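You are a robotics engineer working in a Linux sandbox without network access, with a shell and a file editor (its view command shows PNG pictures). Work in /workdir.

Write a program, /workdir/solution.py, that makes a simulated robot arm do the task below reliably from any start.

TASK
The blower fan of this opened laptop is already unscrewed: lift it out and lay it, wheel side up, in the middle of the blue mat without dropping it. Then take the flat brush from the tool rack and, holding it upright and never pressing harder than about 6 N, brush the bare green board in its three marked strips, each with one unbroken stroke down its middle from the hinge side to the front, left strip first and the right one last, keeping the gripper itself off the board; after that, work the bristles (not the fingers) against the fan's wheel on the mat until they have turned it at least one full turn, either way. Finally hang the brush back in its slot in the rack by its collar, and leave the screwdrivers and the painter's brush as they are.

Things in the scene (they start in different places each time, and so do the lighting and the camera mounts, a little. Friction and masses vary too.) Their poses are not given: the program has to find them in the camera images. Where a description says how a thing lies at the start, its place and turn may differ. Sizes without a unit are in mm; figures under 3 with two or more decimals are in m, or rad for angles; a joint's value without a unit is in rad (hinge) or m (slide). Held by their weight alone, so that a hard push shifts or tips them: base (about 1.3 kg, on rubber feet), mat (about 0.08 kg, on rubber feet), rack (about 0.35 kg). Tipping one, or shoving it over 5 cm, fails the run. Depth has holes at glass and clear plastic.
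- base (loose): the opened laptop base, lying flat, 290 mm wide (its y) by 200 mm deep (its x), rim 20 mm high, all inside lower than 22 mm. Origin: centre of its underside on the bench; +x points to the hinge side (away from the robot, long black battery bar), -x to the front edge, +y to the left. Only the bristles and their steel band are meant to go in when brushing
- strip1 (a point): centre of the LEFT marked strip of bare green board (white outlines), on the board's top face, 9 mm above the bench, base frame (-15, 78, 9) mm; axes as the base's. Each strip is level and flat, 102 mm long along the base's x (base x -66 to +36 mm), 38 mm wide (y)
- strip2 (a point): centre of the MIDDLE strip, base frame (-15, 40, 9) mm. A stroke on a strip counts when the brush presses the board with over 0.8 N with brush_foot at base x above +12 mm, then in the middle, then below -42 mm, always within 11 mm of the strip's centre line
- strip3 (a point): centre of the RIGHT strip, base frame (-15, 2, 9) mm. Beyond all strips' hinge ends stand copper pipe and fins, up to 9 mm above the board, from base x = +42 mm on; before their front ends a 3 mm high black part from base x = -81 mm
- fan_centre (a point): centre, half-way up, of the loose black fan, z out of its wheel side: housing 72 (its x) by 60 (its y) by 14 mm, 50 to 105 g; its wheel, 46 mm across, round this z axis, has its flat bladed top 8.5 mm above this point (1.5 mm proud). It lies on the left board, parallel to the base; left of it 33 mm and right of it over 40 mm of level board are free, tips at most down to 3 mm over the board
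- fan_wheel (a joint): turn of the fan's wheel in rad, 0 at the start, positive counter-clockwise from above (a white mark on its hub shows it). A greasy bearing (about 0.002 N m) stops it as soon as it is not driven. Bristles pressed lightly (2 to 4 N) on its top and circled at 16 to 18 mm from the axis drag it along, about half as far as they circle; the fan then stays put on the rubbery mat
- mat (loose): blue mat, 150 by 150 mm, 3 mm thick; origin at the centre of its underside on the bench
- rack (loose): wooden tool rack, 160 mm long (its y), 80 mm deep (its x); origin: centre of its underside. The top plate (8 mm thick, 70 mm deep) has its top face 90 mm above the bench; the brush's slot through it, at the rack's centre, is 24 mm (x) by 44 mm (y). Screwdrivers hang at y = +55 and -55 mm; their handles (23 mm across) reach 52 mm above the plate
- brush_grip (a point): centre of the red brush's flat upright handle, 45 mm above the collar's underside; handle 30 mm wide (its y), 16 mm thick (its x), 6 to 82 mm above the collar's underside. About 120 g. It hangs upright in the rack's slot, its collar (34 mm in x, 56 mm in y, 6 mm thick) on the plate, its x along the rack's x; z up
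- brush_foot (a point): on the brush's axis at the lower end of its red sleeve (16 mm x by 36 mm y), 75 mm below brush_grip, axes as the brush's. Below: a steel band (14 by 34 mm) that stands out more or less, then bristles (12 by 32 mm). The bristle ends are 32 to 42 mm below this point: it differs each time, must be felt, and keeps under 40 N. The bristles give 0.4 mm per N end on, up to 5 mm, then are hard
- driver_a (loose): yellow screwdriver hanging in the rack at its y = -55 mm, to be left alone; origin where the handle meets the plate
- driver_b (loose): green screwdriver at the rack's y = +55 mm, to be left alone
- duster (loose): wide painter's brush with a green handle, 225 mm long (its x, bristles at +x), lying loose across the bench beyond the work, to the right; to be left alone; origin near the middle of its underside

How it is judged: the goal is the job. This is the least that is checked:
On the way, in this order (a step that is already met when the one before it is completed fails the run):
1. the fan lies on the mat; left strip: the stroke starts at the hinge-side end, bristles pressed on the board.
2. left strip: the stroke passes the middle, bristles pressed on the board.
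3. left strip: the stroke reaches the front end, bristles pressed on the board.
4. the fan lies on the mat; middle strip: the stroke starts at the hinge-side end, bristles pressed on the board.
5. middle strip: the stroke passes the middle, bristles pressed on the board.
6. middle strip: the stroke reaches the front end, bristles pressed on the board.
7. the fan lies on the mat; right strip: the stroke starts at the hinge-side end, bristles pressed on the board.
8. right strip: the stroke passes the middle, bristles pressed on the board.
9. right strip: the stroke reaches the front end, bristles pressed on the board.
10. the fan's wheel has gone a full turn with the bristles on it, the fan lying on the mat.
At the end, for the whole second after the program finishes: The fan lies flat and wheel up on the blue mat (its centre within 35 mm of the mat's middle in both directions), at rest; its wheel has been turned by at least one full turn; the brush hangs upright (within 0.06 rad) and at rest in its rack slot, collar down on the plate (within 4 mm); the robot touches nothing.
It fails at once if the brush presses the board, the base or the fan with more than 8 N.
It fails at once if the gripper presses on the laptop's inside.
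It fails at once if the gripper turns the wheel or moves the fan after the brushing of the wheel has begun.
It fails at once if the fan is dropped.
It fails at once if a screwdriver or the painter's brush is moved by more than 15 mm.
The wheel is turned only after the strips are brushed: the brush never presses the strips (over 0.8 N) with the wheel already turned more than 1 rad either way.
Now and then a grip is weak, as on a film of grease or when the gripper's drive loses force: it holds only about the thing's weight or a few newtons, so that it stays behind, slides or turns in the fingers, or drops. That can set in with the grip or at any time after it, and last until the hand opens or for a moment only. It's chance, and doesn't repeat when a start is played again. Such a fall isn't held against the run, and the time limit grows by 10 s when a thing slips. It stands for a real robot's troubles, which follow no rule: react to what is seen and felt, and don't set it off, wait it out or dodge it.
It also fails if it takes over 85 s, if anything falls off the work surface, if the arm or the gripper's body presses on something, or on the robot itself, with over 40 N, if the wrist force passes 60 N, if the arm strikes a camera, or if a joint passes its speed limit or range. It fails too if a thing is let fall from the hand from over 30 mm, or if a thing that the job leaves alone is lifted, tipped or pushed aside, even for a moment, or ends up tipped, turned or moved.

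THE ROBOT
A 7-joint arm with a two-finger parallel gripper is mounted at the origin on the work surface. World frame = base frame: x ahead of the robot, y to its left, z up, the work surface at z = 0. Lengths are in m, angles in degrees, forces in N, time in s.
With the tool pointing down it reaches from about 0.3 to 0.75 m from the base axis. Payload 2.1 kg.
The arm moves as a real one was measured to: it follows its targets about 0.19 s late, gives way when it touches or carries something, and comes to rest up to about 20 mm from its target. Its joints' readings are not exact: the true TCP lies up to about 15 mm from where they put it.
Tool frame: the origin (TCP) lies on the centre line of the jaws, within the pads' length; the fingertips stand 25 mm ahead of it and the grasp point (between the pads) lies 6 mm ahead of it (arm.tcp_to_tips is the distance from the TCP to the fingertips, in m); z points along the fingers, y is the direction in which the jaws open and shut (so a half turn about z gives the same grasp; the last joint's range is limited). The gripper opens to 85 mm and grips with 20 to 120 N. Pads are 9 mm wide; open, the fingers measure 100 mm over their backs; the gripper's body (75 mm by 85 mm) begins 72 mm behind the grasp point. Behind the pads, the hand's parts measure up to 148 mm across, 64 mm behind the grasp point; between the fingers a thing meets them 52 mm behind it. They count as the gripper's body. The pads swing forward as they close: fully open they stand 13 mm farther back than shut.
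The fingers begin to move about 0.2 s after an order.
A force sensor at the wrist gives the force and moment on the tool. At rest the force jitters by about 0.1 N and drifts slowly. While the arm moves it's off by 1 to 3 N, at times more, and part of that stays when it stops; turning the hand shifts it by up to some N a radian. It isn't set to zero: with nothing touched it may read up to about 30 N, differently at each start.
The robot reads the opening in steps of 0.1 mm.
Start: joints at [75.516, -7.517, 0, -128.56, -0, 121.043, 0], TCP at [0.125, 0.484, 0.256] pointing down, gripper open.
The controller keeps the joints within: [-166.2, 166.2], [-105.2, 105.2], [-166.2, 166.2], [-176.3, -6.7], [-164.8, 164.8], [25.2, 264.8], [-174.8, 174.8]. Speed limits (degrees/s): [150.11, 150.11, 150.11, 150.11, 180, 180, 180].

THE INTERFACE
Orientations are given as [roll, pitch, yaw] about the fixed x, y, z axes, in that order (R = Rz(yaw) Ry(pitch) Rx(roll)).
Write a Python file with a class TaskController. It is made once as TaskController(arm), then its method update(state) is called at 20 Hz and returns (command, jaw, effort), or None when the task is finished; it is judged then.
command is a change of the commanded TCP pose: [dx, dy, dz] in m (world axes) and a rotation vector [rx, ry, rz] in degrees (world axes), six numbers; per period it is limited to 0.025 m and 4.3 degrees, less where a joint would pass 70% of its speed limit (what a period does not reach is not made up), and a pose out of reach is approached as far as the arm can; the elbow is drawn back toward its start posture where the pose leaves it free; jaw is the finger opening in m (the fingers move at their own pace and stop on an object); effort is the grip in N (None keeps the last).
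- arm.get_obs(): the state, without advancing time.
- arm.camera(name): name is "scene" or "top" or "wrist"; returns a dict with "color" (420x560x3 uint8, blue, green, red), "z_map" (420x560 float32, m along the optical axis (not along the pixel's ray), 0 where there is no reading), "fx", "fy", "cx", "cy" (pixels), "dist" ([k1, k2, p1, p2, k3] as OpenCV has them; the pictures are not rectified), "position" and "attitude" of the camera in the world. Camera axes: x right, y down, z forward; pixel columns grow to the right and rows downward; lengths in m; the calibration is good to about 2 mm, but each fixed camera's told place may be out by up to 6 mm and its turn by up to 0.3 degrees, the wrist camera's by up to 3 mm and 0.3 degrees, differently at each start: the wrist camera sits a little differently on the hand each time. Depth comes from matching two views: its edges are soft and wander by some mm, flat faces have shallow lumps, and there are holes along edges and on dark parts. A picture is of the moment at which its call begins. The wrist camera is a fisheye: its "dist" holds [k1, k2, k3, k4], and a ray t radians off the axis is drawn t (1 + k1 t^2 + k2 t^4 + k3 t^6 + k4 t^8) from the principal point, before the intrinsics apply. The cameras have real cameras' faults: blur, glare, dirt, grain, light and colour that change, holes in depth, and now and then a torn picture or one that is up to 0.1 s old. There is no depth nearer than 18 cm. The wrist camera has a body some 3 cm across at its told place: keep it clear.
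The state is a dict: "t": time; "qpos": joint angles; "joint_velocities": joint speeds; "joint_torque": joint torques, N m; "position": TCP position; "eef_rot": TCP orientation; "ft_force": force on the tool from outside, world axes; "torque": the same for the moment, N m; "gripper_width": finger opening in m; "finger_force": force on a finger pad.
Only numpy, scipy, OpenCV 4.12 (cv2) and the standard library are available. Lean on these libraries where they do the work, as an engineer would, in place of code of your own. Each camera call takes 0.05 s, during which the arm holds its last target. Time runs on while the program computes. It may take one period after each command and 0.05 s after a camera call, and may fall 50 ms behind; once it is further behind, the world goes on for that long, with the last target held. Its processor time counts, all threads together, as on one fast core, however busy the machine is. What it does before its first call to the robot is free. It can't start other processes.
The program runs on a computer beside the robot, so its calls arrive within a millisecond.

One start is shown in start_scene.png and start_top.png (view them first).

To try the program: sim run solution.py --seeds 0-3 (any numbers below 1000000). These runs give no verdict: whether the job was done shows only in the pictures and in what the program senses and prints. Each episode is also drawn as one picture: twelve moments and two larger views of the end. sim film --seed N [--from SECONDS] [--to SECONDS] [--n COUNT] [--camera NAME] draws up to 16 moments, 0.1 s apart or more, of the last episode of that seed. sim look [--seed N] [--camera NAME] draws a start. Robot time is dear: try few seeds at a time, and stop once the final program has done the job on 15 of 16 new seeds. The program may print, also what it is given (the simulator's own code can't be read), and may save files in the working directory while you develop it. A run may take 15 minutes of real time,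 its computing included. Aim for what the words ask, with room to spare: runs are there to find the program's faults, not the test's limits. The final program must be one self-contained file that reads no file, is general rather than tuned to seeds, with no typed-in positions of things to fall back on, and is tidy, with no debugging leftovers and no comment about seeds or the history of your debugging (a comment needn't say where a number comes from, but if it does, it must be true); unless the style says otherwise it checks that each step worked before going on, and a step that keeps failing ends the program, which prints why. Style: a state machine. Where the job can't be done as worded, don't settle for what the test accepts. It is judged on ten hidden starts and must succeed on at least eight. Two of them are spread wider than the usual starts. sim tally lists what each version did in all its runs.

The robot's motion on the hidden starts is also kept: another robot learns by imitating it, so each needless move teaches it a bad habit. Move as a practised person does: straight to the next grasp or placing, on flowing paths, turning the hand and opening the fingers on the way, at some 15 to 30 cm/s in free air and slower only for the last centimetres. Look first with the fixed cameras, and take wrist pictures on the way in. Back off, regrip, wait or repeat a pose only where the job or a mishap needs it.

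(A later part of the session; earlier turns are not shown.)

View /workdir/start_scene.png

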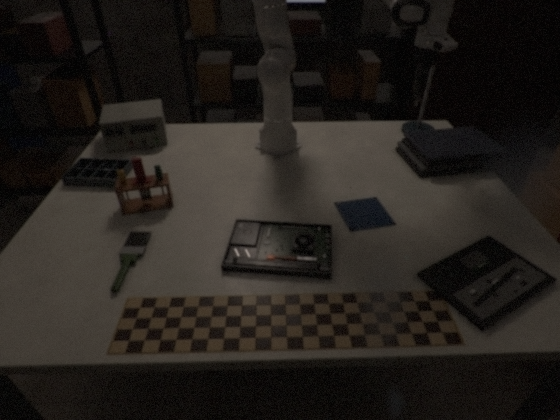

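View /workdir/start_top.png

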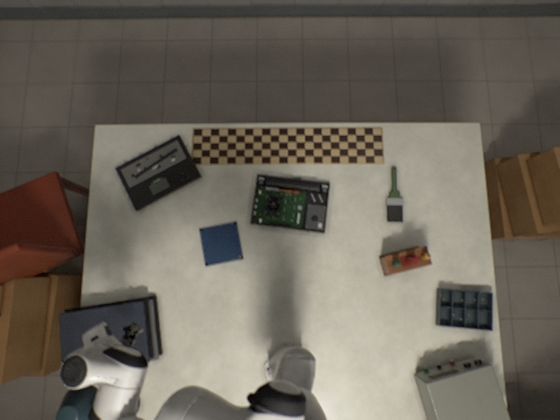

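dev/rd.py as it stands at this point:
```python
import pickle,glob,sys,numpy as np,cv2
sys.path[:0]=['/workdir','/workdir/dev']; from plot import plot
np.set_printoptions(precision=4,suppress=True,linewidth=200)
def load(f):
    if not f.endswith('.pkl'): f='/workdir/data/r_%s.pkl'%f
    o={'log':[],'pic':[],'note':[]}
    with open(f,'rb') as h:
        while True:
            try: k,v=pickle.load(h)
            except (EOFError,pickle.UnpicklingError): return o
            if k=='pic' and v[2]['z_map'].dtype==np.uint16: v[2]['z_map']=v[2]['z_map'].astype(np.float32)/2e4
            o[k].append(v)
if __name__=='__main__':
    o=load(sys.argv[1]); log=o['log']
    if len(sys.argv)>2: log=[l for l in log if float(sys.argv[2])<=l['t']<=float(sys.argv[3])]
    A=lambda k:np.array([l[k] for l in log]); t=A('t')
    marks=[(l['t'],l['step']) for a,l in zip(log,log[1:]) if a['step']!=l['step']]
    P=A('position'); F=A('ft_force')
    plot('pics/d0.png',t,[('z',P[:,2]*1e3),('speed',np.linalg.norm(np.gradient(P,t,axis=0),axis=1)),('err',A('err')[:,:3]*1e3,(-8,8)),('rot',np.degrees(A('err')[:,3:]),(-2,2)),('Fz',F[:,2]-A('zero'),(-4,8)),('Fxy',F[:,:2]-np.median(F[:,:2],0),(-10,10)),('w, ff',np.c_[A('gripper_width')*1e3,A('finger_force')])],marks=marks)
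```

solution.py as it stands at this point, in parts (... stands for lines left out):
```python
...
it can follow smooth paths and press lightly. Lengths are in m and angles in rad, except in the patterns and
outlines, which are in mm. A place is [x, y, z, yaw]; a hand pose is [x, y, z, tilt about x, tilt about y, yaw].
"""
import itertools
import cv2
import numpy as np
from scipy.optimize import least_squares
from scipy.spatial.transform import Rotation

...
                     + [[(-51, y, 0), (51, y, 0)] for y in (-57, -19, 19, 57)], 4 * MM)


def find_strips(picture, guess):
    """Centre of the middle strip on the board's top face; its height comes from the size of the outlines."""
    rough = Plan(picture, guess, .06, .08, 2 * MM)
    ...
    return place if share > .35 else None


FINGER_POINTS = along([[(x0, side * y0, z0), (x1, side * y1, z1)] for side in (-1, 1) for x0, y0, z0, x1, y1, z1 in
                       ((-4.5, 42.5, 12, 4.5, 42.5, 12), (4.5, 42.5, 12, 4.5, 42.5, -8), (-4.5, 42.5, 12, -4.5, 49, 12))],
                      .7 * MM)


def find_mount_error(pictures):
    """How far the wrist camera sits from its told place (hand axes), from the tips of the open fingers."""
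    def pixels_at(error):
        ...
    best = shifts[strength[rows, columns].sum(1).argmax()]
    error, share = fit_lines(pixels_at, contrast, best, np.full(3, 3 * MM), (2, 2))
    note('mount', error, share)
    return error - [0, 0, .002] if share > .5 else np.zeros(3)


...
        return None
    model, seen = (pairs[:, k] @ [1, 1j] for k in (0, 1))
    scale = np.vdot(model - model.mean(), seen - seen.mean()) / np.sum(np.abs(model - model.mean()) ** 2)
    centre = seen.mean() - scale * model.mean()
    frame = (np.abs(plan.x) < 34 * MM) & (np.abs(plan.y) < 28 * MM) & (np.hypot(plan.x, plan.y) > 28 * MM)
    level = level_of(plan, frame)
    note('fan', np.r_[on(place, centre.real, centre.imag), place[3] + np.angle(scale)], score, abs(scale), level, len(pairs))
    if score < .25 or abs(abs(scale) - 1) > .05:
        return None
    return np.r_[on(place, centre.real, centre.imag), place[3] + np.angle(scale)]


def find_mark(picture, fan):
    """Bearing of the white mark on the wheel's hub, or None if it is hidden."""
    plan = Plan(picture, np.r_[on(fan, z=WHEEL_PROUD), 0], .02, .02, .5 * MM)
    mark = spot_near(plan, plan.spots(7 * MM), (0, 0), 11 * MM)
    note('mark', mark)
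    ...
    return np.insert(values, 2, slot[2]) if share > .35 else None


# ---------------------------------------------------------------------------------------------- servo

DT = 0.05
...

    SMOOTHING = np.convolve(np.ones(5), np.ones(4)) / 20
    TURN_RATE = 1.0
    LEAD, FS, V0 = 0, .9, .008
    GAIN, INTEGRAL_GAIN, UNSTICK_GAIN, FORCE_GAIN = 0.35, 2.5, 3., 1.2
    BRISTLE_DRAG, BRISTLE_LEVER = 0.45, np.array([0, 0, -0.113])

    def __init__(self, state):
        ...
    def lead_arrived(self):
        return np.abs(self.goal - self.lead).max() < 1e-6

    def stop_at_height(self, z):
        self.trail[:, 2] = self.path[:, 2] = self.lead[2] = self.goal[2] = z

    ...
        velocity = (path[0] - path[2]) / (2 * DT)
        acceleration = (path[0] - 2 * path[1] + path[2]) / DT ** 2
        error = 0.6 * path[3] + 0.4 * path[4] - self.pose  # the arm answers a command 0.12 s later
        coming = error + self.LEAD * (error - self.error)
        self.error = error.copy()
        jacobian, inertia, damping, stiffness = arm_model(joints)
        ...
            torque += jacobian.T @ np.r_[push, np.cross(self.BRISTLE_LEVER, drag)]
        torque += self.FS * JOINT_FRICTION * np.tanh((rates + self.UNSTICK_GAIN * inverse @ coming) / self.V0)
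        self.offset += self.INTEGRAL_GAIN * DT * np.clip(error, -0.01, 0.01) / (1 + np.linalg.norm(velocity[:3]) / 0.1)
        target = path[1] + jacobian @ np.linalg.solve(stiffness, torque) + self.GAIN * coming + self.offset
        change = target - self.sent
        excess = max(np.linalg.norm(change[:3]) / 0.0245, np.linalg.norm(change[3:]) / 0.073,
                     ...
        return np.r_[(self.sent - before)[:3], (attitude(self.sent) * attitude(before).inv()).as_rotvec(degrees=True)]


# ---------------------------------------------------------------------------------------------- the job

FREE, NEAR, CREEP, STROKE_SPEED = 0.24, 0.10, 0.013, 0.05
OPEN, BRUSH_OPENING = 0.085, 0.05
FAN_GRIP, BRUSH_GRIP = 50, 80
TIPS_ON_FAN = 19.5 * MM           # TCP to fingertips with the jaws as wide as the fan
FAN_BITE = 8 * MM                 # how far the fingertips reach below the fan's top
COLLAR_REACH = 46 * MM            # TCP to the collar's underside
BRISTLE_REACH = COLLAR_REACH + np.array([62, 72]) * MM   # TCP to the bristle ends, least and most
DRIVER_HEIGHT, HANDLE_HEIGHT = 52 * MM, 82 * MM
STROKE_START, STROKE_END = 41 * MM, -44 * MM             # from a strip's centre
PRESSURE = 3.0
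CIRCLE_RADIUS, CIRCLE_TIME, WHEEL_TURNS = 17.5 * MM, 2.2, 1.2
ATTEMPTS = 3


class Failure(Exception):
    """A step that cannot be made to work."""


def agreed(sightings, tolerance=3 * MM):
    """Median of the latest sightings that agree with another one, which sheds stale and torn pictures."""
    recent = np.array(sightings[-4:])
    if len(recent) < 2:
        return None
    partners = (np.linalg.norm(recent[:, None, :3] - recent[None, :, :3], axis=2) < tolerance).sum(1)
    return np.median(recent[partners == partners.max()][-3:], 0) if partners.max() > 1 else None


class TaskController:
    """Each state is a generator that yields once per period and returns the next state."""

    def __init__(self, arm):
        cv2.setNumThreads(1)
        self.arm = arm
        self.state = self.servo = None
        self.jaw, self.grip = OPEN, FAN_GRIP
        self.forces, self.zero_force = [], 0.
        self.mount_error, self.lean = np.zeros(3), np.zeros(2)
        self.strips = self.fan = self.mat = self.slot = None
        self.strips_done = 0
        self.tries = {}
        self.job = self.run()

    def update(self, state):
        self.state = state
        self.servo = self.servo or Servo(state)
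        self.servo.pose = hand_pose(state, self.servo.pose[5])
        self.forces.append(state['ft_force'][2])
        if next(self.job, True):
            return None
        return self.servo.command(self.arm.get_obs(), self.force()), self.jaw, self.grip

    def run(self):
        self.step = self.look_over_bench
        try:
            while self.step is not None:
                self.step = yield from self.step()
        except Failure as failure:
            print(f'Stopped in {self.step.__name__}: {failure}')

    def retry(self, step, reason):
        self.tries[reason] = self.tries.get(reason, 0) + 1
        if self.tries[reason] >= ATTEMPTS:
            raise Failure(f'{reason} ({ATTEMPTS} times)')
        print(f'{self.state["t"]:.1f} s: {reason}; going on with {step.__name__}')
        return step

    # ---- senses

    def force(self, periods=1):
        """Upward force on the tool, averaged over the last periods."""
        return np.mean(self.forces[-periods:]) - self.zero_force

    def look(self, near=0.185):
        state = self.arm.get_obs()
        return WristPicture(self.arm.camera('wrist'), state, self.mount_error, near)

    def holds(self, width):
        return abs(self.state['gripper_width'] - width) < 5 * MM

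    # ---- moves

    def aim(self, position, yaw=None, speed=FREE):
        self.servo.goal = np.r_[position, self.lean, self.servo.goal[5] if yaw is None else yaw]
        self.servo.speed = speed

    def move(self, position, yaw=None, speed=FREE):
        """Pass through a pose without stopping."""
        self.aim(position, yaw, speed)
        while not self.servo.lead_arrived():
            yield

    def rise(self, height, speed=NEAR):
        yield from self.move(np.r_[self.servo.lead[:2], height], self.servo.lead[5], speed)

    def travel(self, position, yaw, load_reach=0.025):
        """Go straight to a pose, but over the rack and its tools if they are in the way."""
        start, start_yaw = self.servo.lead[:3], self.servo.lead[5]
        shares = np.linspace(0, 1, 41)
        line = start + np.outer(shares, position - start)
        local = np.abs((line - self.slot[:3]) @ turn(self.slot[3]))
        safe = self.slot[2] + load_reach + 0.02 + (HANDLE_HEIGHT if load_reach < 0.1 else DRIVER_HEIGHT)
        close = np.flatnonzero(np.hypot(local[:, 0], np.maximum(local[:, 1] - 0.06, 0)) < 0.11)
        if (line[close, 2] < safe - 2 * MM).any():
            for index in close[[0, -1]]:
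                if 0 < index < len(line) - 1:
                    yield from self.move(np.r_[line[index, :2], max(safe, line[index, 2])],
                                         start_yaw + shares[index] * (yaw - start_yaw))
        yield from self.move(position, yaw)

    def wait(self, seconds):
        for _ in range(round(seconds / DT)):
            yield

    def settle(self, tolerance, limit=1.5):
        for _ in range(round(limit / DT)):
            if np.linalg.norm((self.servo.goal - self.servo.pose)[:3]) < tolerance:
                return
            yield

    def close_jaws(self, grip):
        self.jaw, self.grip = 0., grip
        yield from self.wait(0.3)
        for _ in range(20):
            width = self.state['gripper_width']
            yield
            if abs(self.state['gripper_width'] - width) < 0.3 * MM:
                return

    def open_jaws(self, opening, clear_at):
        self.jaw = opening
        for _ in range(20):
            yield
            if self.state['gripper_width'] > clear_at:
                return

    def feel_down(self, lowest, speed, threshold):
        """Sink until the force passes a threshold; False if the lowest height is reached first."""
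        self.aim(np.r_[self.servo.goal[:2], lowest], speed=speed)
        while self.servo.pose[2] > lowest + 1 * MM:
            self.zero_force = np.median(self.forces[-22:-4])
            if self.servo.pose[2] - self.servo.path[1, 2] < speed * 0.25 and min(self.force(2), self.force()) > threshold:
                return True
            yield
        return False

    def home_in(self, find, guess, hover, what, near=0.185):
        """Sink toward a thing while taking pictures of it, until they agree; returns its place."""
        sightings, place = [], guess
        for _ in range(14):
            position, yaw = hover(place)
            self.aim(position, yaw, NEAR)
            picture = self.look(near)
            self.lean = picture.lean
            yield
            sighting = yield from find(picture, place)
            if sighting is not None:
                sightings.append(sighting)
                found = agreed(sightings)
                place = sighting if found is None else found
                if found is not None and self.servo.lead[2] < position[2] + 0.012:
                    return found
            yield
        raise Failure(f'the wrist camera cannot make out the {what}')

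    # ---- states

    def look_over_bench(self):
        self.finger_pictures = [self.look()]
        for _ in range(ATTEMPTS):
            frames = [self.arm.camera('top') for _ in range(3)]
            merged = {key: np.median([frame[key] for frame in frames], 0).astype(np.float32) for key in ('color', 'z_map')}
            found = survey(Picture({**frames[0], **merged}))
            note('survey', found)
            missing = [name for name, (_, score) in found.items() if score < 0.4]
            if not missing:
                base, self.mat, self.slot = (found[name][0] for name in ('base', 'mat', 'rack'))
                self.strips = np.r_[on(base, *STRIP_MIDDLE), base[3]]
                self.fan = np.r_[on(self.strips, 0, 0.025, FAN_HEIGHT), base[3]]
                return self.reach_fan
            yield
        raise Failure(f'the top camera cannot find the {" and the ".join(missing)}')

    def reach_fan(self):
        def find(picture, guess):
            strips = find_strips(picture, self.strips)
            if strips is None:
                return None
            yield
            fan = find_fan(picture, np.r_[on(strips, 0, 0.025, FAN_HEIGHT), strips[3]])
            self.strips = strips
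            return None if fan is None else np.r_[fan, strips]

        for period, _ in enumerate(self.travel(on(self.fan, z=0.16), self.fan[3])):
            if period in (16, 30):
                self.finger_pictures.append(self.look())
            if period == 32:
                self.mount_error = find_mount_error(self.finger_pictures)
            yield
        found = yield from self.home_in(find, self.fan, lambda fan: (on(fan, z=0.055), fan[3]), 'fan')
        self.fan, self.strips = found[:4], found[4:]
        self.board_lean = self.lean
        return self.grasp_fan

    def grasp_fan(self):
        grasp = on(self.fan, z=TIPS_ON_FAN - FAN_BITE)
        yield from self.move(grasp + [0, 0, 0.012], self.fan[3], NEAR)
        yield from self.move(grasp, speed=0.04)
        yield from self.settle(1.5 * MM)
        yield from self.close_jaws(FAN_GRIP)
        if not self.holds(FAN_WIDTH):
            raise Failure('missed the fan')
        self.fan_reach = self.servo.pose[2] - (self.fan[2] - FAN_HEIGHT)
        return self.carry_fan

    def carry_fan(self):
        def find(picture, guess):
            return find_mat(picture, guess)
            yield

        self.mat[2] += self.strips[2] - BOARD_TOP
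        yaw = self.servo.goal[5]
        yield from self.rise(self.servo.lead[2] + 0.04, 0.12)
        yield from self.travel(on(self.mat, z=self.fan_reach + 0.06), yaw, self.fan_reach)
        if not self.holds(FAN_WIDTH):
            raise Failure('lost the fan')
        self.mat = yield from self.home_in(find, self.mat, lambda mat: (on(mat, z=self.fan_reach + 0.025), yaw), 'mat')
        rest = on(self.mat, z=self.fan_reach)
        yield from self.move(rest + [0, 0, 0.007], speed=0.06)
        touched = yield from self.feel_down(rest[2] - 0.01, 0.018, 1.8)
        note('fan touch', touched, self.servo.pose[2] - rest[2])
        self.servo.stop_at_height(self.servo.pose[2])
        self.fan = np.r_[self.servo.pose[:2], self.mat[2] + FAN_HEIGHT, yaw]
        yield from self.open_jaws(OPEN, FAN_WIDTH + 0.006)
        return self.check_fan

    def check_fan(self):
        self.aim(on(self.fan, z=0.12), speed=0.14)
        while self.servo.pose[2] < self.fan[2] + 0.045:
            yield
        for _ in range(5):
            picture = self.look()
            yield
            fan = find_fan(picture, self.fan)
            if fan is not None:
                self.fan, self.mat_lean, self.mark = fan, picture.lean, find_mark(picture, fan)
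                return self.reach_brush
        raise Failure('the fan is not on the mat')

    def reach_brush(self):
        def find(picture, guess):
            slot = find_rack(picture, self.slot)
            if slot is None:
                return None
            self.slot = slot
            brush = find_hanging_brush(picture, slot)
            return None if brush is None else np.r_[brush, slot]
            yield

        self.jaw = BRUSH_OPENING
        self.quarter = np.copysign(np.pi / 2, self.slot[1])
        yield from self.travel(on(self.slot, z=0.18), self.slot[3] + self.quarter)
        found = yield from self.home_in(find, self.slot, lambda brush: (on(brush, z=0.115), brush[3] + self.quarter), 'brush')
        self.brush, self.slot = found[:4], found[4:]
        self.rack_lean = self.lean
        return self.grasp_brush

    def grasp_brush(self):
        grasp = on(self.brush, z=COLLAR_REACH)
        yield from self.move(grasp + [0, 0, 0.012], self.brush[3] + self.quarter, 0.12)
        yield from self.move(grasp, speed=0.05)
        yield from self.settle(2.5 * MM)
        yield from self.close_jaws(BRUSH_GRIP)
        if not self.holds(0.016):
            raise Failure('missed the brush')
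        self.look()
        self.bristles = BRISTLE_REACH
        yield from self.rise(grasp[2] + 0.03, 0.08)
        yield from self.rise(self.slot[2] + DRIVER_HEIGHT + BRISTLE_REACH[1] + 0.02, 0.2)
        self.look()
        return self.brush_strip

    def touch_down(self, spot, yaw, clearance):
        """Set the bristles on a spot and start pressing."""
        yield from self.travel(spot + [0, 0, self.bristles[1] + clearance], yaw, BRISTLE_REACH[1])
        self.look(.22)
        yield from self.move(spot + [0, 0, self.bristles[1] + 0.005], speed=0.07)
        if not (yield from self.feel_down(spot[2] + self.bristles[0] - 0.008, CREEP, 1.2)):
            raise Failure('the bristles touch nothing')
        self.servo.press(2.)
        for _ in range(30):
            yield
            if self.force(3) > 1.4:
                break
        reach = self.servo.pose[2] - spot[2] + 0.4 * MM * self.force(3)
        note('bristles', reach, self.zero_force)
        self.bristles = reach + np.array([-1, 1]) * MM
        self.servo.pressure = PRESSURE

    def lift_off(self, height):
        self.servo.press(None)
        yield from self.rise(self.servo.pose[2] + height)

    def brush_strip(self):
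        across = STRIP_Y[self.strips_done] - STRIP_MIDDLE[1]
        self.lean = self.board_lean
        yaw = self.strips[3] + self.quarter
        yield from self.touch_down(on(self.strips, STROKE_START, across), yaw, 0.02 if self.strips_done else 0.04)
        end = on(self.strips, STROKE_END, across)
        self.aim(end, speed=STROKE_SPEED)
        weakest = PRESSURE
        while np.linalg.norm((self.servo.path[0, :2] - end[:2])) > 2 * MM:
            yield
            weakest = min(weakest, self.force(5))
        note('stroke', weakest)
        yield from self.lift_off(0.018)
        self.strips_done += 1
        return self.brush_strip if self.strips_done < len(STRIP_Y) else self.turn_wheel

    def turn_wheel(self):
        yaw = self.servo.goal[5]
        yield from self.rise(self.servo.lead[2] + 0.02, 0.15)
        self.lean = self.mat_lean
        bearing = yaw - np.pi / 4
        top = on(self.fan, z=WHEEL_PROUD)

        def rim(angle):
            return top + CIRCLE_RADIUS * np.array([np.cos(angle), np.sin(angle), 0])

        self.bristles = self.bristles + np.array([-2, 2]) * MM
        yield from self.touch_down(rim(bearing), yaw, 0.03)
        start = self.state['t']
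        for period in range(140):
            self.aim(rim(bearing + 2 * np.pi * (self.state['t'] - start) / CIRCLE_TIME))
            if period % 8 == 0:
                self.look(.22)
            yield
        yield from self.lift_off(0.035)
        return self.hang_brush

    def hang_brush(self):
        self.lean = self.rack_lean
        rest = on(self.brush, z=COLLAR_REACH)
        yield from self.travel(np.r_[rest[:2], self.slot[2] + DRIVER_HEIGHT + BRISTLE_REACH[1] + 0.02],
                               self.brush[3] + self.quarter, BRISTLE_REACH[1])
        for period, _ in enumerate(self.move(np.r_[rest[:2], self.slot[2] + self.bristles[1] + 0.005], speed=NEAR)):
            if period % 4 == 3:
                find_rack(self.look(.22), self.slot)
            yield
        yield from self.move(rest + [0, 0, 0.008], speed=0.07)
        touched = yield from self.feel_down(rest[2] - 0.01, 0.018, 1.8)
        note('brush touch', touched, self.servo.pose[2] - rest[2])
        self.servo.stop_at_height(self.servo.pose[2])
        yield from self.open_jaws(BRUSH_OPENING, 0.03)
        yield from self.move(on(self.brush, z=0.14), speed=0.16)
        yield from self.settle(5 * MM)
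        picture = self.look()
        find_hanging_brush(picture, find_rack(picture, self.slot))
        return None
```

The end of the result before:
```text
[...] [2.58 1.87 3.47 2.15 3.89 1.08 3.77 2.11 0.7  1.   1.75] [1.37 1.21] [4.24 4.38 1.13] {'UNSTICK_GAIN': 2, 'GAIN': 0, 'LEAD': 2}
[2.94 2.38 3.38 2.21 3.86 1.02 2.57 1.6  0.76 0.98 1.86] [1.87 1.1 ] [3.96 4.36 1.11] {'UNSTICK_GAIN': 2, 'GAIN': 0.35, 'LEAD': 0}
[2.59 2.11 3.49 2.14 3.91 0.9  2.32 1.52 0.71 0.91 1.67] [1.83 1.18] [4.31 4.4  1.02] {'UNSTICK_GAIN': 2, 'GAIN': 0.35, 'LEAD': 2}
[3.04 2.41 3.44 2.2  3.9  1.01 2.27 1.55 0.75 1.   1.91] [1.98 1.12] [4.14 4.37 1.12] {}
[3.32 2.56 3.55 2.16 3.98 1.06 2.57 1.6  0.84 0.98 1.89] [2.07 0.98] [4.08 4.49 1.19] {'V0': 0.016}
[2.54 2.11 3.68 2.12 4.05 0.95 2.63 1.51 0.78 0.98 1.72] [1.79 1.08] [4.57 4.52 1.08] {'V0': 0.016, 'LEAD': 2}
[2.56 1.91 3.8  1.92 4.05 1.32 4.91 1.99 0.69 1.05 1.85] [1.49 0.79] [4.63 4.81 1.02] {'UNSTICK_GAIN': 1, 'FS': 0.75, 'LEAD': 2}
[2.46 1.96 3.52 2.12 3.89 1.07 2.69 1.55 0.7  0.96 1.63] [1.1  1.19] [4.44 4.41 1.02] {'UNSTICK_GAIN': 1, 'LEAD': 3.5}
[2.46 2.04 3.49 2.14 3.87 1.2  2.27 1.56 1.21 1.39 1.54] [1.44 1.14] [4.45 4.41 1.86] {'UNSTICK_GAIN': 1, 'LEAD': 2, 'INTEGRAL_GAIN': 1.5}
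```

```bash
cd /workdir; python3 - <<'E'
s=open('solution.py').read()
s=s.replace("    LEAD, FS, V0 = 0, .9, .008\n","").replace("self.LEAD *","2 *").replace("self.FS *","0.9 *").replace("/ self.V0","/ 0.008").replace("0.35, 2.5, 3., 1.2","0.35, 2.5, 1.5, 1.2")
s=s.replace("""        target = path[1] + jac""","""        self.offset = np.clip(self.offset, -self.OFFSET_LIMIT, self.OFFSET_LIMIT)
        target = path[1] + jac""").replace("    BRISTLE_DRAG, BR","    OFFSET_LIMIT = np.repeat([0.02, 0.06], 3)\n    BRISTLE_DRAG, BR")
# ---- strips
a=s.index("def find_strips"); b=s.index("FINGER_POINTS =")
s=s[:a]+'''def find_strips(picture, guess, reach):
    """Centre of the middle strip on the board's top face."""
    rough = Plan(picture, guess, .06, .08, 2 * MM)
    level = level_of(rough, tint(rough.colour, GREEN) > .05)
    if level is None:
        return None
    plan = Plan(picture, np.r_[guess[:2], level, guess[3]], .062 + reach, .068 + reach, 1 * MM)
    place, _ = plan.match([plan.spots(4 * MM)], STRIP_LINES, degrees(6, 1.5))
    lines = cv2.morphologyEx(np.log(picture.colour.mean(2) + 12), cv2.MORPH_TOPHAT, np.ones((7, 7))) / .1
    pixels = picture.project(STRIP_POINTS @ turn(place[3]).T + place[:3])[0]
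    points = STRIP_POINTS[sample(picture.clear, pixels, cv2.INTER_NEAREST).all(1)]
    if len(points) < 30:
        return None
    place, share = fit_lines(lambda v: picture.project(points @ turn(v[3]).T + v[:3])[0],
                             lambda scan: sample(lines, scan), place, np.array([.01, .01, .003, .05]), (4, 3))
    note('strips', place, share, level, len(points))
    return np.r_[place[:2], level, place[3]] if share > .5 else None


'''+s[b:]
s=s.replace("return error - [0, 0, .002] if","return (error - [0, 0, FINGER_FIT_BIAS]) if").replace("def find_mount_error","FINGER_FIT_BIAS = 2 * MM  # as found by touching a surface of known height with the fingertips\n\n\ndef find_mount_error")
a=s.index("    centre = seen.mean()"); b=s.index("def find_mark")
s=s[:a]+'''    frame = (np.abs(plan.x) < 34 * MM) & (np.abs(plan.y) < 28 * MM) & (np.hypot(plan.x, plan.y) > 28 * MM)
    level = level_of(plan, frame)
    note('fan', place, score, abs(scale), level, len(pairs))
    if level is None or score < .2 or abs(abs(scale) - 1) > .06:
        return None
    centre = seen.mean() - scale * model.mean()
    ray = on(place, centre.real, centre.imag) - picture.position
    return np.r_[(picture.position + ray / abs(scale))[:2], level, place[3] + np.angle(scale)]


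'''+s[b:]
s=s[:s.index("# ---------------------------------------------------------------------------------------------- servo")].rstrip()+'''


# A hold is how the brush sits in the hand: its axis' offset along the hand's x and y, how far it has slid toward
# the fingertips, its turn about the pads and its turn about its own axis.
PADS_REACH, COLLAR_REACH = 14 * MM, 46 * MM  # from the TCP to the pads' hold and to the collar's underside
BRUSH_TO_HAND = np.array([[0, 1, 0], [1, 0, 0], [0, 0, -1]])
COLLAR_END = BRUSH_POINTS[(BRUSH_POINTS[:, 0, 1] < -10 * MM) & (BRUSH_POINTS[:, 0, 2] < 6.1 * MM)]


def in_hand(points, hold):
    """Points of the brush in the hand's frame."""
    x, y, slide, swing, twist = hold
    upright = points @ turn(twist).T @ BRUSH_TO_HAND.T + [x, y, COLLAR_REACH - PADS_REACH + slide]
    return upright @ Rotation.from_rotvec([0, swing, 0]).as_matrix().T + [0, 0, PADS_REACH]


def find_hold(picture, guess, spread):
    """The hold, from the outline of the collar's end that faces the camera; None if it is not to be seen."""
    best, best_share = None, .5
    for slide, swing in itertools.product((0, .02), (0, -.15, .15, -.3, .3)):
        hold, share = fit_brush(picture, lambda points, v: picture.from_hand(in_hand(points, v)),
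                                guess + [0, 0, slide, swing, 0], spread, (8, 4, 3), COLLAR_END)
        if share > best_share:
            best, best_share = hold, share
        if share > .75:
            break
    note('hold', best, best_share)
    return best


'''+s[s.index("# ---------------------------------------------------------------------------------------------- servo"):]
s=s[:s.index("# ---------------------------------------------------------------------------------------------- the job")]+'''# ---------------------------------------------------------------------------------------------- the job

FREE, NEAR, CREEP, STROKE_SPEED = 0.24, 0.10, 0.013, 0.05
OPEN, BRUSH_OPENING, HANDLE_WIDTH = 85 * MM, 50 * MM, 16 * MM
FAN_GRIP, BRUSH_GRIP = 50, 80
TIPS_ON_FAN = 20 * MM                            # TCP to fingertips with the jaws shut on the fan
FAN_BITE = 8 * MM                                # how far the fingertips reach below the fan's top
BRUSH_LENGTHS = np.array([60, 74]) * MM          # collar to bristle ends: least and most, with a margin
DRIVER_HEIGHT, HANDLE_HEIGHT = 52 * MM, 82 * MM  # above the rack's plate
STROKE_START, STROKE_END = 41 * MM, -44 * MM     # from a strip's centre
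PRESSURE = 3.0
CIRCLE_RADIUS, CIRCLE_TIME, WHEEL_TURNS, MOST_CIRCLES = 17.5 * MM, 2.2, 1.15, 8
NEAR_BRUSH = 0.225                               # whatever is nearer to the wrist camera is the hand or the brush
ATTEMPTS = 4


class Failure(Exception):
    """A step that cannot be made to work."""


class Slip(Exception):
    """The thing in the hand has moved or is gone, or the grip has weakened."""


def agreed(sightings, tolerance=2.5 * MM):
    """Median of the latest sightings that agree with another one, which sheds stale and torn pictures."""
    recent = np.array(sightings[-3:])
    if len(recent) < 2:
        return None
    partners = (np.linalg.norm(recent[:, None, :3] - recent[None, :, :3], axis=2) < tolerance).sum(1)
    return np.median(recent[partners > 1], 0) if partners.max() > 1 else None


def raised(pose, height):
    return pose + [0, 0, height, 0, 0, 0]


class Wheel:
    """Keeps count of the wheel's turn from glimpses of its mark and from how far the brush has circled."""

    def __init__(self):
        self.mark, self.seen_turn, self.circled_unseen, self.ratio = None, 0., 0., 0.
        self.circled = 0.

    def circle(self, angle):
        self.circled += angle
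        self.circled_unseen += angle

    def glimpse(self, mark):
        if mark is None:
            return
        if self.mark is not None:
            expected = 0.42 * self.circled_unseen
            self.seen_turn += expected + wrap(mark - self.mark - expected)
            self.ratio = self.seen_turn / max(self.circled, 1)
        self.mark, self.circled_unseen = mark, 0.

    def turns(self):
        return (self.seen_turn + 0.8 * self.ratio * self.circled_unseen) / (2 * np.pi)


class TaskController:
    """Each state is a generator that yields once per period and returns the next state."""

    def __init__(self, arm):
        cv2.setNumThreads(1)
        self.arm = arm
        self.state = self.servo = self.step = None
        self.jaw, self.grip = OPEN, FAN_GRIP
        self.load_width = None
        self.forces, self.zero_force = [], 0.
        self.mount_error, self.first_picture = np.zeros(3), None
        self.strips = self.fan = self.mat = self.slot = None
        self.lean, self.board_lean, self.mat_lean, self.rack_lean = np.zeros((4, 2))
        self.fan_reach = self.quarter_turn = None
        self.hold = self.first_hold = np.zeros(5)
        self.brush_lengths = BRUSH_LENGTHS
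        self.strips_done, self.wheel, self.wheel_done = 0, Wheel(), False
        self.setbacks = Counter()
        self.job = self.run()

    def update(self, state):
        self.state = state
        self.servo = self.servo or Servo(state)
        self.servo.pose = hand_pose(state, self.servo.pose[5])
        self.forces.append(state['ft_force'][2])
        try:
            if self.load_width and not self.holds(self.load_width):
                self.job.throw(Slip('it has left the fingers'))
            else:
                next(self.job)
        except StopIteration:
            return None
        return self.servo.command(self.arm.get_obs(), self.force()), self.jaw, self.grip

    def run(self):
        self.step = self.look_over_bench
        try:
            while self.step is not None:
                try:
                    self.step = yield from self.step()
                except Slip as slip:
                    self.step = self.after_slip(slip)
        except Failure as failure:
            print(f'Stopped in {self.step.__name__}: {failure}')

    def retry(self, step, reason):
        self.setbacks[reason] += 1
        if self.setbacks[reason] >= ATTEMPTS:
            raise Failure(f'{reason} ({ATTEMPTS} times)')
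        print(f'{self.state["t"]:.1f} s: {reason}; going on with {step.__name__}')
        return step

    def after_slip(self, slip):
        if self.servo.pressure is not None:
            self.servo.press(None)
        if self.load_width == FAN_WIDTH:
            self.load_width = None
            return self.retry(self.look_for_fan, f'the fan slipped: {slip}')
        if self.holds(HANDLE_WIDTH):
            return self.retry(self.hang_brush, f'the brush slipped: {slip}')
        self.load_width = None
        return self.retry(self.look_for_brush, f'the brush slipped: {slip}')

    def next_brushing(self):
        if self.strips_done < len(STRIP_Y):
            return self.brush_strip
        return self.hang_brush if self.wheel_done else self.turn_wheel

    # ---- senses

    def force(self, periods=1):
        """Upward force on the tool, averaged over the last periods."""
        return np.mean(self.forces[-periods:]) - self.zero_force

    def holds(self, width):
        return abs(self.state['gripper_width'] - width) < 7 * MM

    def look(self):
        state = self.arm.get_obs()
        near = NEAR_BRUSH if self.load_width == HANDLE_WIDTH else 0.185
        return WristPicture(self.arm.camera('wrist'), state, self.mount_error, near)

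    def measure_hold(self, picture):
        hold = find_hold(picture, self.hold, np.array([1e-4, 1e-4, .02, .2, 1e-3]))
        if hold is not None:
            self.hold = hold

    def has_slipped(self):
        change = np.abs(self.hold - self.first_hold)
        return change[2] > 5 * MM or change[3] > 0.045

    def check_hold(self, picture):
        """Raises Slip if this picture and a second one show the brush out of place, or if the grip is slack."""
        self.measure_hold(picture)
        if self.has_slipped():
            self.measure_hold(self.look())
            if self.has_slipped():
                raise Slip('it has moved in the fingers')
        self.hold = self.first_hold
        if self.state['finger_force'] < self.grip / 4:
            raise Slip('the grip is slack')

    # ---- poses

    def upright(self, position, yaw):
        return np.r_[position, self.lean, yaw]

    def brush_at(self, collar, yaw):
        """Hand pose that holds the brush upright with the underside of its collar at a point."""
        axes = turn(yaw) @ np.diag([1, -1, -1])
        tilt = -self.hold[3] * axes[:, 1]
        reach = Rotation.from_rotvec(tilt).apply(axes @ in_hand(np.zeros(3), self.hold))
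        return np.r_[collar - reach, self.lean + tilt[:2], yaw]

    def over_rack(self):
        """Lowest safe height of the TCP above the rack and its tools."""
        if self.load_width == HANDLE_WIDTH:
            return self.slot[2] + DRIVER_HEIGHT + self.brush_lengths[1] + COLLAR_REACH + self.hold[2] + 0.018
        return self.slot[2] + HANDLE_HEIGHT + self.arm.tcp_to_tips + 0.025

    # ---- moves

    def aim(self, pose, speed=FREE):
        self.servo.goal, self.servo.speed = np.array(pose), speed

    def move(self, pose, speed=FREE):
        """Pass through a pose without stopping."""
        self.aim(pose, speed)
        while not self.servo.lead_arrived():
            yield

    def rise_to(self, height, speed=NEAR):
        yield from self.move(raised(self.servo.lead, max(height - self.servo.lead[2], 0)), speed)

    def travel(self, pose):
        """Go straight to a pose, but over the rack and its tools if they are in the way."""
        line = np.linspace(self.servo.lead, pose, 41)
        local = np.abs((line[:, :3] - self.slot[:3]) @ turn(self.slot[3]))
        close = np.flatnonzero(np.hypot(local[:, 0], np.maximum(local[:, 1] - 0.06, 0)) < 0.1)
        shortfall = self.over_rack() - line[:, 2]
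        if (shortfall[close] > 2 * MM).any():
            for index in close[[0, -1]]:
                if 0 < index < len(line) - 1:
                    yield from self.move(raised(line[index], max(shortfall[index], 0)))
        yield from self.move(pose)

    def wait_for(self, condition, seconds):
        for _ in range(round(seconds / DT)):
            if condition():
                return True
            yield
        return False

    def settle(self, tolerance):
        return (yield from self.wait_for(lambda: np.linalg.norm((self.servo.goal - self.servo.pose)[:3]) < tolerance, 1.5))

    def grasp(self, width, grip):
        """Shut the jaws, the last millimetres slowly, as the pads swing forward and would press the thing down."""
        self.grip = grip
        for self.jaw in width + np.array([3, 3, 1.5, 0, -1.5, -3, -4.5]) * MM:
            yield
        self.jaw = 0.
        firm = yield from self.wait_for(lambda: self.state['finger_force'] > 0.6 * grip, 0.7)
        if firm and self.holds(width):
            self.load_width = width
        return self.load_width is not None

    def release(self, width, opening):
        self.load_width, self.jaw = None, opening
        yield from self.wait_for(lambda: self.state['gripper_width'] > width + 4 * MM, 1.)

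    def feel_down(self, lowest, threshold):
        """Creep down until the force passes a threshold; False if the lowest height is reached first."""
        self.aim(raised(self.servo.goal, lowest - self.servo.goal[2]), CREEP)
        while self.servo.path[-1, 2] > lowest + 0.1 * MM:
            if len(self.forces) > 8 and self.force(4) < 0.4 or self.servo.sinking() > 2 * CREEP:
                self.zero_force = np.median(self.forces[-20:-3])
            needed = threshold * (1 if self.servo.sinking() < 2 * CREEP else 2.5)
            if min(self.force(2), self.force()) > needed:
                return True
            yield
        return False

    def home_in(self, find, guess, hover, speed=NEAR, patience=14):
        """Sink toward hover(place) while taking pictures of a thing; its place once they agree, or None.

        A picture may be stale, so only those count that are taken while the hand hardly moves sideways.
        """
        sightings, place = [], guess
        self.aim(hover(place), speed)
        yield from self.wait_for(lambda: self.servo.sideways() < 0.12, 0.5)
        for _ in range(patience):
            steady = self.servo.sideways() < 0.04
            picture = self.look()
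            self.lean = picture.lean
            yield
            sighting = find(picture, place)
            if sighting is not None and steady:
                sightings.append(sighting)
            found = agreed(sightings)
            place = next(p for p in (found, sighting, place) if p is not None)
            self.aim(hover(place), speed)
            if found is not None and self.servo.lead[2] < self.servo.goal[2] + 0.15 * speed:
                return found
            yield
            yield
        return None

    def touch_down(self, spot, yaw):
        """Set the bristles on a spot, which tells how long they are, and start pressing."""
        shortest, longest = (self.brush_at(spot + [0, 0, length], yaw) for length in self.brush_lengths)
        yield from self.move(raised(longest, 4 * MM), 0.07)
        if not (yield from self.feel_down(shortest[2] - 8 * MM, 1.2)):
            raise Slip('the bristles meet nothing')
        self.servo.press(2.4)
        if not (yield from self.wait_for(lambda: self.force(3) > 1.7, 2.)):
            raise Slip('it gives way')
        length = self.servo.pose[2] - shortest[2] + self.brush_lengths[0] + 0.4 * MM * self.force(3)
        note('bristles', length, self.zero_force)
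        self.brush_lengths = length + np.array([-1, 1]) * MM
        self.servo.pressure = PRESSURE

    def lift_off(self, height):
        self.servo.press(None)
        self.forces = [self.zero_force] * 8
        yield from self.rise_to(self.servo.pose[2] + height)

    def check_sinking(self, contact_height):
        if self.servo.pose[2] < contact_height - 6 * MM:
            self.check_hold(self.look())

    # ---- states

    def look_over_bench(self):
        self.first_picture = self.look()
        frames = [self.arm.camera('top') for _ in range(3)]
        merged = {key: np.median([frame[key] for frame in frames], 0).astype(np.float32) for key in ('color', 'z_map')}
        found = survey(Picture({**frames[0], **merged}))
        note('survey', *[(v[0].round(3).tolist(), round(float(v[1]), 2)) for v in found.values()])
        yield
        for name, (_, score) in found.items():
            if score < 0.4:
                return self.retry(self.look_over_bench, f'the top camera cannot find the {name}')
        base, self.mat, self.slot = (found[name][0] for name in ('base', 'mat', 'rack'))
        self.strips = np.r_[on(base, *STRIP_MIDDLE), base[3]]
        self.quarter_turn = np.copysign(np.pi / 2, self.slot[1])
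        return self.reach_fan

    def reach_fan(self):
        def left_board(strips):
            return np.r_[on(strips, 0, np.mean(STRIP_Y[:2]) - STRIP_MIDDLE[1], FAN_HEIGHT), strips[3]]

        def find(picture, _):
            strips = find_strips(picture, self.strips, 0.03)
            if strips is None:
                return None
            self.strips = strips
            fan = find_fan(picture, left_board(strips), 0.025)
            return None if fan is None else np.r_[fan, strips]

        guess = left_board(self.strips)
        yield from self.travel(self.upright(on(guess, z=0.17), guess[3]))
        self.aim(self.upright(on(guess, z=0.06), guess[3]), NEAR)
        if self.first_picture is not None:
            yield from self.wait_for(lambda: False, 0.2)
            self.mount_error, self.first_picture = find_mount_error([self.first_picture, self.look()]), None
        found = yield from self.home_in(find, guess, lambda fan: self.upright(on(fan, z=0.055), fan[3]))
        if found is None:
            raise Failure('the wrist camera cannot make out the board and the fan')
        self.strips, self.board_lean = found[4:], self.lean
        self.fan = np.r_[found[:2], self.strips[2] + FAN_HEIGHT, found[3]]
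        self.mat[2] = self.strips[2] - BOARD_TOP + MAT_TOP
        return self.grasp_fan

    def grasp_fan(self):
        pose = self.upright(on(self.fan, z=TIPS_ON_FAN - FAN_BITE), self.fan[3])
        self.jaw = 76 * MM
        yield from self.move(raised(pose, 0.012), NEAR)
        yield from self.move(pose, 0.04)
        yield from self.settle(2.5 * MM)
        if not (yield from self.grasp(FAN_WIDTH, FAN_GRIP)):
            return self.retry(self.look_for_fan, 'no firm grip on the fan')
        self.fan_reach = self.servo.pose[2] - (self.fan[2] - FAN_HEIGHT)
        return self.carry_fan

    def carry_fan(self):
        def above(mat, height):
            return self.upright(on(mat, z=self.fan_reach + height), self.fan[3])

        yield from self.rise_to(self.servo.lead[2] + 0.04, 0.12)
        yield from self.travel(above(self.mat, 0.06))
        mat = yield from self.home_in(find_mat, self.mat, lambda mat: above(mat, 0.02), 0.07)
        if mat is None:
            raise Failure('the wrist camera cannot make out the mat')
        self.mat, self.mat_lean = mat, self.lean
        yield from self.move(above(mat, 0.004), 0.06)
        touched = yield from self.feel_down(above(mat, -0.008)[2], 1.5)
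        note('fan touch', touched, self.servo.pose[2] - above(mat, 0)[2])
        self.servo.stop_at_height(self.servo.pose[2])
        self.fan = np.r_[on(mat, z=FAN_HEIGHT), self.fan[3]]
        yield from self.release(FAN_WIDTH, OPEN)
        return self.check_fan

    def check_fan(self):
        self.aim(self.upright(on(self.fan, z=0.13), self.fan[3]), 0.15)
        yield from self.wait_for(lambda: self.servo.pose[2] > self.fan[2] + 0.045, 2.)
        for _ in range(4):
            picture = self.look()
            fan = find_fan(picture, self.fan, 0.025)
            if fan is not None and np.linalg.norm(fan[:2] - self.mat[:2]) < 0.025:
                self.fan = np.r_[fan[:2], self.fan[2], fan[3]]
                return self.reach_brush
            yield
        return self.retry(self.look_for_fan, 'the fan is not in the middle of the mat')

    def look_for_fan(self):
        self.jaw = OPEN
        raise Failure('fan lost')
        yield

    def reach_brush(self):
        def find(picture, _):
            slot = find_rack(picture, self.slot)
            if slot is None:
                return None
            self.slot = slot
            brush = find_hanging_brush(picture, slot)
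            return None if brush is None else np.r_[brush, slot]

        def above(brush, height):
            return self.upright(on(brush, z=height), brush[3] + self.quarter_turn)

        self.jaw = BRUSH_OPENING
        if np.linalg.norm(self.servo.pose[:2] - self.slot[:2]) > 0.03:
            yield from self.travel(above(self.slot, 0.19))
        found = yield from self.home_in(find, self.slot, lambda brush: above(brush, 0.11))
        if found is None:
            raise Failure('the wrist camera cannot make out the brush in the rack')
        self.slot, self.rack_lean = found[4:], self.lean
        yield from self.move(above(found[:4], COLLAR_REACH + 0.012), 0.12)
        yield from self.move(above(found[:4], COLLAR_REACH), 0.05)
        return self.take_brush

    def take_brush(self):
        yield from self.settle(4 * MM)
        hold = None
        if (yield from self.grasp(HANDLE_WIDTH, BRUSH_GRIP)):
            hold = find_hold(self.look(), np.zeros(5), np.array([.005, .003, .002, 1e-3, .03]))
        if hold is None:
            yield from self.release(HANDLE_WIDTH, BRUSH_OPENING)
            return self.retry(self.reach_brush, 'no firm grip on the brush')
        self.hold = self.first_hold = hold
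        start = self.servo.pose[2]
        yield from self.rise_to(start + 0.02, 0.08)
        self.aim(raised(self.servo.lead, self.over_rack() - self.servo.lead[2]), 0.16)
        yield from self.wait_for(lambda: self.servo.pose[2] > start + 0.025, 1.5)
        self.check_hold(self.look())
        yield from self.rise_to(self.over_rack(), 0.16)
        return self.next_brushing()

    def brush_strip(self):
        def above_start(strips, height):
            return self.brush_at(on(strips, STROKE_START, across, self.brush_lengths[1] + height), yaw)

        def find(picture, guess):
            self.check_hold(picture)
            return find_strips(picture, guess, 0.01)

        across, yaw = STRIP_Y[self.strips_done] - STRIP_MIDDLE[1], self.strips[3] + self.quarter_turn
        if self.servo.lead[2] > above_start(self.strips, 0.05)[2]:
            self.lean = self.board_lean
            yield from self.travel(above_start(self.strips, 0.065))
            strips = yield from self.home_in(find, self.strips, lambda strips: above_start(strips, 0.015), 0.07, 6)
            self.strips, self.board_lean = self.strips if strips is None else strips, self.lean
        else:
            yield from self.move(above_start(self.strips, 0.02), 0.18)
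            self.check_hold(self.look())
        yield from self.touch_down(on(self.strips, STROKE_START, across), yaw)
        end, contact_height = self.brush_at(on(self.strips, STROKE_END, across), yaw), self.servo.pose[2]
        self.aim(end, STROKE_SPEED)
        weakest = PRESSURE
        while np.linalg.norm(self.servo.path[0, :2] - end[:2]) > 2 * MM:
            yield
            weakest = min(weakest, self.force(5))
            self.check_sinking(contact_height)
        note('stroke', weakest, self.servo.pose[2] - contact_height)
        yield from self.lift_off(0.018)
        if weakest < 0.9:
            return self.retry(self.brush_strip, 'the stroke was broken')
        self.strips_done += 1
        return self.next_brushing()

    def turn_wheel(self):
        def rim(fan, angle, height=0.):
            return on(fan, z=WHEEL_PROUD + height) + turn(yaw + angle)[:, 0] * CIRCLE_RADIUS

        def above(fan, height):
            return self.brush_at(rim(fan, 0, self.brush_lengths[1] + height), yaw)

        def find(picture, guess):
            self.check_hold(picture)
            fan = find_fan(picture, guess, 0.012)
            if fan is not None:
                self.wheel.glimpse(find_mark(picture, fan))
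            note('wheel', self.wheel.turns(), self.wheel.circled / 2 / np.pi)
            return fan

        # Circles start and end with the brush beyond the hub, where it hides least of it from the camera.
        bearing = np.arctan2(self.fan[1], self.fan[0])
        yaw = np.clip(self.fan[3] + self.quarter_turn, bearing - 2.5, bearing + 2.5)
        yield from self.rise_to(above(self.fan, 0.03)[2], 0.15)
        self.lean = self.mat_lean
        yield from self.travel(above(self.fan, 0.06))
        fan = yield from self.home_in(find, self.fan, lambda fan: above(fan, 0.015), 0.07, 6)
        if fan is not None:
            self.fan = fan
        self.brush_lengths = self.brush_lengths + np.array([-1.5, 1.5]) * MM
        yield from self.touch_down(rim(self.fan, 0), yaw)
        start, contact_height, circled, glimpses = self.state['t'], self.servo.pose[2], 0., 0
        end = MOST_CIRCLES * 2 * np.pi
        while circled < end or not self.servo.lead_arrived():
            angle = min(2 * np.pi * (self.state['t'] - start) / CIRCLE_TIME, end)
            self.aim(self.brush_at(rim(self.fan, angle), yaw))
            yield
            behind = 2 * np.pi * 0.35 / CIRCLE_TIME
            self.wheel.circle(max(angle - behind, 0) - max(circled - behind, 0))
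            circled = angle
            self.check_sinking(contact_height)
            if circled - behind > 2 * np.pi * (glimpses // 2 + (0.75, 1)[glimpses % 2]):
                glimpses += 1
                find(self.look(), self.fan)
            if self.wheel.turns() + 0.8 * self.wheel.ratio * (-circled % (2 * np.pi)) / (2 * np.pi) > WHEEL_TURNS:
                end = min(end, 2 * np.pi * np.ceil(circled / (2 * np.pi)))
        self.wheel.circle(behind)
        yield from self.wait_for(lambda: False, 0.2)
        yield from self.lift_off(0.02)
        self.aim(above(self.fan, 0.1), 0.14)
        yield from self.wait_for(lambda: self.servo.pose[2] > contact_height + 0.028, 1.5)
        for _ in range(3):
            find(self.look(), self.fan)
            if self.wheel.circled_unseen == 0:
                break
            yield
        if self.wheel.seen_turn < 1.05 * 2 * np.pi:
            return self.retry(self.turn_wheel, 'the wheel was not seen to make a full turn')
        self.wheel_done = True
        return self.hang_brush

    def hang_brush(self):
        def above(slot, height):
            return self.brush_at(on(slot, z=height), slot[3] + self.quarter_turn)

        def find(picture, guess):
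            self.measure_hold(picture)
            return find_rack(picture, guess)

        length = self.brush_lengths[1]
        if np.linalg.norm(self.servo.pose[:2] - self.slot[:2]) > 0.02:
            yield from self.rise_to(self.strips[2] + COLLAR_REACH + self.hold[2] + length + 0.04)
            self.lean = self.rack_lean
            yield from self.travel(above(self.slot, length + DRIVER_HEIGHT + 0.018))
            slot = yield from self.home_in(find, self.slot, lambda slot: above(slot, length + 0.012), 0.08, 6)
            note('slot moved', None if slot is None else slot - self.slot)
            self.slot = self.slot if slot is None else slot
        yield from self.move(above(self.slot, 0.004), 0.07)
        touched = yield from self.feel_down(above(self.slot, -0.008)[2], 1.5)
        note('brush touch', touched, self.servo.pose[2] - above(self.slot, 0)[2])
        self.servo.stop_at_height(self.servo.pose[2])
        yield from self.release(HANDLE_WIDTH, BRUSH_OPENING)
        return self.check_brush if self.wheel_done else self.reach_brush

    def check_brush(self):
        yield from self.move(self.upright(on(self.slot, z=0.14), self.servo.goal[5]), 0.16)
        yield from self.settle(0.01)
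        for _ in range(4):
            picture = self.look()
            slot = find_rack(picture, self.slot)
            brush = None if slot is None else find_hanging_brush(picture, slot)
            if brush is not None and np.linalg.norm(brush[:2] - slot[:2]) < 7 * MM:
                print(f'Done; the wheel made {self.wheel.turns():.2f} turns.')
                return None
            yield
        raise Failure('the brush does not hang in its slot')

    def look_for_brush(self):
        self.jaw = BRUSH_OPENING
        if np.linalg.norm(self.servo.pose[:2] - self.slot[:2]) < 0.02:
            return self.check_brush if self.wheel_done else self.reach_brush
        raise Failure('brush lost')
        yield
'''
s=s.replace("import itertools\n","import itertools\nfrom collections import Counter\n\n")
s=s.replace("    def stop_at_height","""    def sinking(self):
        return (self.path[4, 2] - self.path[3, 2]) / DT

    def sideways(self):
        return np.linalg.norm(self.path[4, :2] - self.path[3, :2]) / DT

    def stop_at_height""")
s=s.replace("yield from self.wait_for(lambda: self.servo.sideways() < 0.12, 0.5)","yield from self.wait_for(lambda: self.servo.sideways() < 0.12, 0.6)")
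open('solution.py','w').write(s)
E
cat > dev/t3.py <<'E'
from rd import *
import solution as S, time
S.note=lambda *a: print('    ',*a)
o=load('221056021')
h=None
for n,st,f,step,me in o['pic']:
    if n=='wrist' and 15<st['t']<36:
        print(round(st['t'],2),step); p=S.WristPicture(f,st,me,.225); t=time.process_time()
        if h is None: h=S.find_hold(p,np.zeros(5),np.array([.005,.003,.002,1e-3,.03]))
        else: S.find_hold(p,h,np.array([1e-4,1e-4,.02,.2,1e-3]))
        print('    ',time.process_time()-t,p.lean)
        if step=='brush_strip': S.find_strips(p,np.array([.5495,-.027,.0145,-.202]),.01)
        if step=='turn_wheel':
            fan=S.find_fan(p,np.array([.5389,-.3858,.0233,-.1785]),.012); print('    ',fan)
            if fan is not None: print('    ',S.find_mark(p,fan))
E
python3 dev/t3.py
```

```text
15.28 grasp_brush
     hold [ 0.0041 -0.0004  0.0021  0.      0.0192] 0.92
     0.02016921599999999 [-0.0011 -0.0279]
16.28 grasp_brush
     hold [ 0.0041 -0.0002  0.0037  0.0183  0.0194] 0.96
     0.01661886400000001 [-0.0045 -0.0295]
17.88 brush_strip
     hold [0.0041 0.     0.0049 0.023  0.0194] 0.9
     0.01747335900000002 [-0.0144 -0.025 ]
     strips [ 0.5486 -0.0272  0.0145 -0.2026] 0.99375 0.015133616447274609 160
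21.93 brush_strip
     hold [ 0.0041 -0.0008  0.0334  0.1421  0.0188] 0.6615384615384615
     0.21137935200000002 [-0.0147 -0.0223]
     strips [ 0.5492 -0.0261  0.0146 -0.1997] 0.9621212121212122 0.01455362332631347 132
25.58 brush_strip
     hold [ 0.0041 -0.0004  0.0674  0.1886  0.0194] 0.671875
     0.18868121400000004 [-0.013 -0.021]
     strips [ 0.5493 -0.0265  0.0137 -0.198 ] 1.0 0.014702295552203242 116
30.43 turn_wheel
     hold [0.0041 0.0001 0.0057 0.0315 0.0194] 1.0
     0.01869648199999996 [-0.025  -0.0108]
     fan [ 0.5363 -0.3839  0.0233 -0.1697] 0.65734845 1.0018643105151914 0.023023970254578637 3
     [ 0.5361 -0.3844  0.023  -0.1783]
     mark [ 0.0063 -0.0012]
     -0.1936707198628505
31.93 turn_wheel
     hold [ 0.0041 -0.0007  0.0021  0.0124  0.019 ] 0.8
     0.018824901000000116 [-0.0231 -0.0107]
     fan [ 0.5355 -0.3853  0.0233 -0.1964] 0.48043224 0.9997088249239592 0.02345767299630313 2
     [ 0.5357 -0.384   0.0235 -0.1777]
     mark [ 0.0067 -0.0014]
     -0.20938539295349562
32.38 turn_wheel
     hold [ 0.0041 -0.0005  0.0016 -0.0002  0.0189] 0.92
     0.018490883999999985 [-0.022  -0.0086]
     fan [ 0.536  -0.3855  0.0233 -0.1999] 0.48494446 1.0011566881597582 0.02341687776623886 2
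     [ 0.5359 -0.3844  0.0234 -0.1832]
     mark [ 0.0065 -0.0006]
     -0.08460648880233584
32.83 turn_wheel
     hold [ 0.0041  0.0006 -0.0001  0.0432  0.0198] 0.92
     0.019794737000000007 [-0.0224 -0.0085]
     fan [ 0.5354 -0.3851  0.0233 -0.1885] 0.536869 1.0023996420379464 0.0231852406564057 3
     [ 0.5359 -0.3846  0.0232 -0.1816]
     mark None
     None
33.28 turn_wheel
     hold [ 0.0041 -0.0016 -0.0001  0.043   0.0188] 0.92
     0.02270923800000002 [-0.0227 -0.0088]
     fan [ 0.5352 -0.3854  0.0233 -0.189 ] 0.48387483 1.0073658172035649 0.02318371180559085 3
     [ 0.5354 -0.3849  0.0232 -0.1778]
     mark None
     None
33.73 turn_wheel
     hold [ 0.0041 -0.0006  0.0009 -0.003   0.0187] 0.84
     0.02140513799999999 [-0.0218 -0.0081]
     fan [ 0.5357 -0.3862  0.0233 -0.2117] 0.41773975 0.9962932439703617 0.023395643545861645 2
     [ 0.5358 -0.3842  0.0234 -0.1808]
     mark None
     None
34.18 turn_wheel
     hold [ 0.0041 -0.0005  0.0035 -0.0392  0.0191] 1.0
     0.020280271999999933 [-0.0232 -0.0099]
     fan [ 0.5355 -0.3856  0.0233 -0.1974] 0.45439652 1.0000053896638008 0.023467920271658147 2
     [ 0.5356 -0.3842  0.0235 -0.1801]
     mark [-0.0025  0.0059]
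     1.9685741709608036
34.63 turn_wheel
     hold [ 0.0041 -0.0006  0.001  -0.0062  0.0189] 0.82
     0.020026318999999848 [-0.0224 -0.0094]
     fan [ 0.536  -0.3855  0.0233 -0.1965] 0.48740435 0.9979089782190559 0.02325969899492452 2
     [ 0.5358 -0.3844  0.0233 -0.1858]
     mark [-0.0056  0.0025]
     2.714856759379331
35.08 turn_wheel
     hold [ 0.0041  0.0014 -0.0009  0.0861  0.0194] 0.9
     0.022168570000000276 [-0.0238 -0.008 ]
     fan [ 0.5357 -0.3849  0.0233 -0.1912] 0.52992076 1.0027228890632625 0.02309732464213631 3
     [ 0.5359 -0.3844  0.0231 -0.1787]
     mark None
     None
35.53 turn_wheel
     hold [ 0.0041 -0.0005  0.0015  0.0025  0.0192] 0.92
     0.022601752000000364 [-0.0229 -0.0097]
     fan [ 0.5352 -0.3861  0.0233 -0.1961] 0.42162716 0.9816579673960542 0.023162444605556106 2
     [ 0.5356 -0.3828  0.0232 -0.1632]
     mark None
     None
35.98 turn_wheel
     hold [ 0.0041 -0.0025  0.0074  0.0155  0.0188] 0.9607843137254902
     0.02572931799999978 [-0.0232 -0.0087]
     fan [ 0.5365 -0.386   0.0233 -0.201 ] 0.40607953 0.9994631601861839 0.023255286578373793 2
     [ 0.5375 -0.384   0.0233 -0.18  ]
     mark None
     None
```

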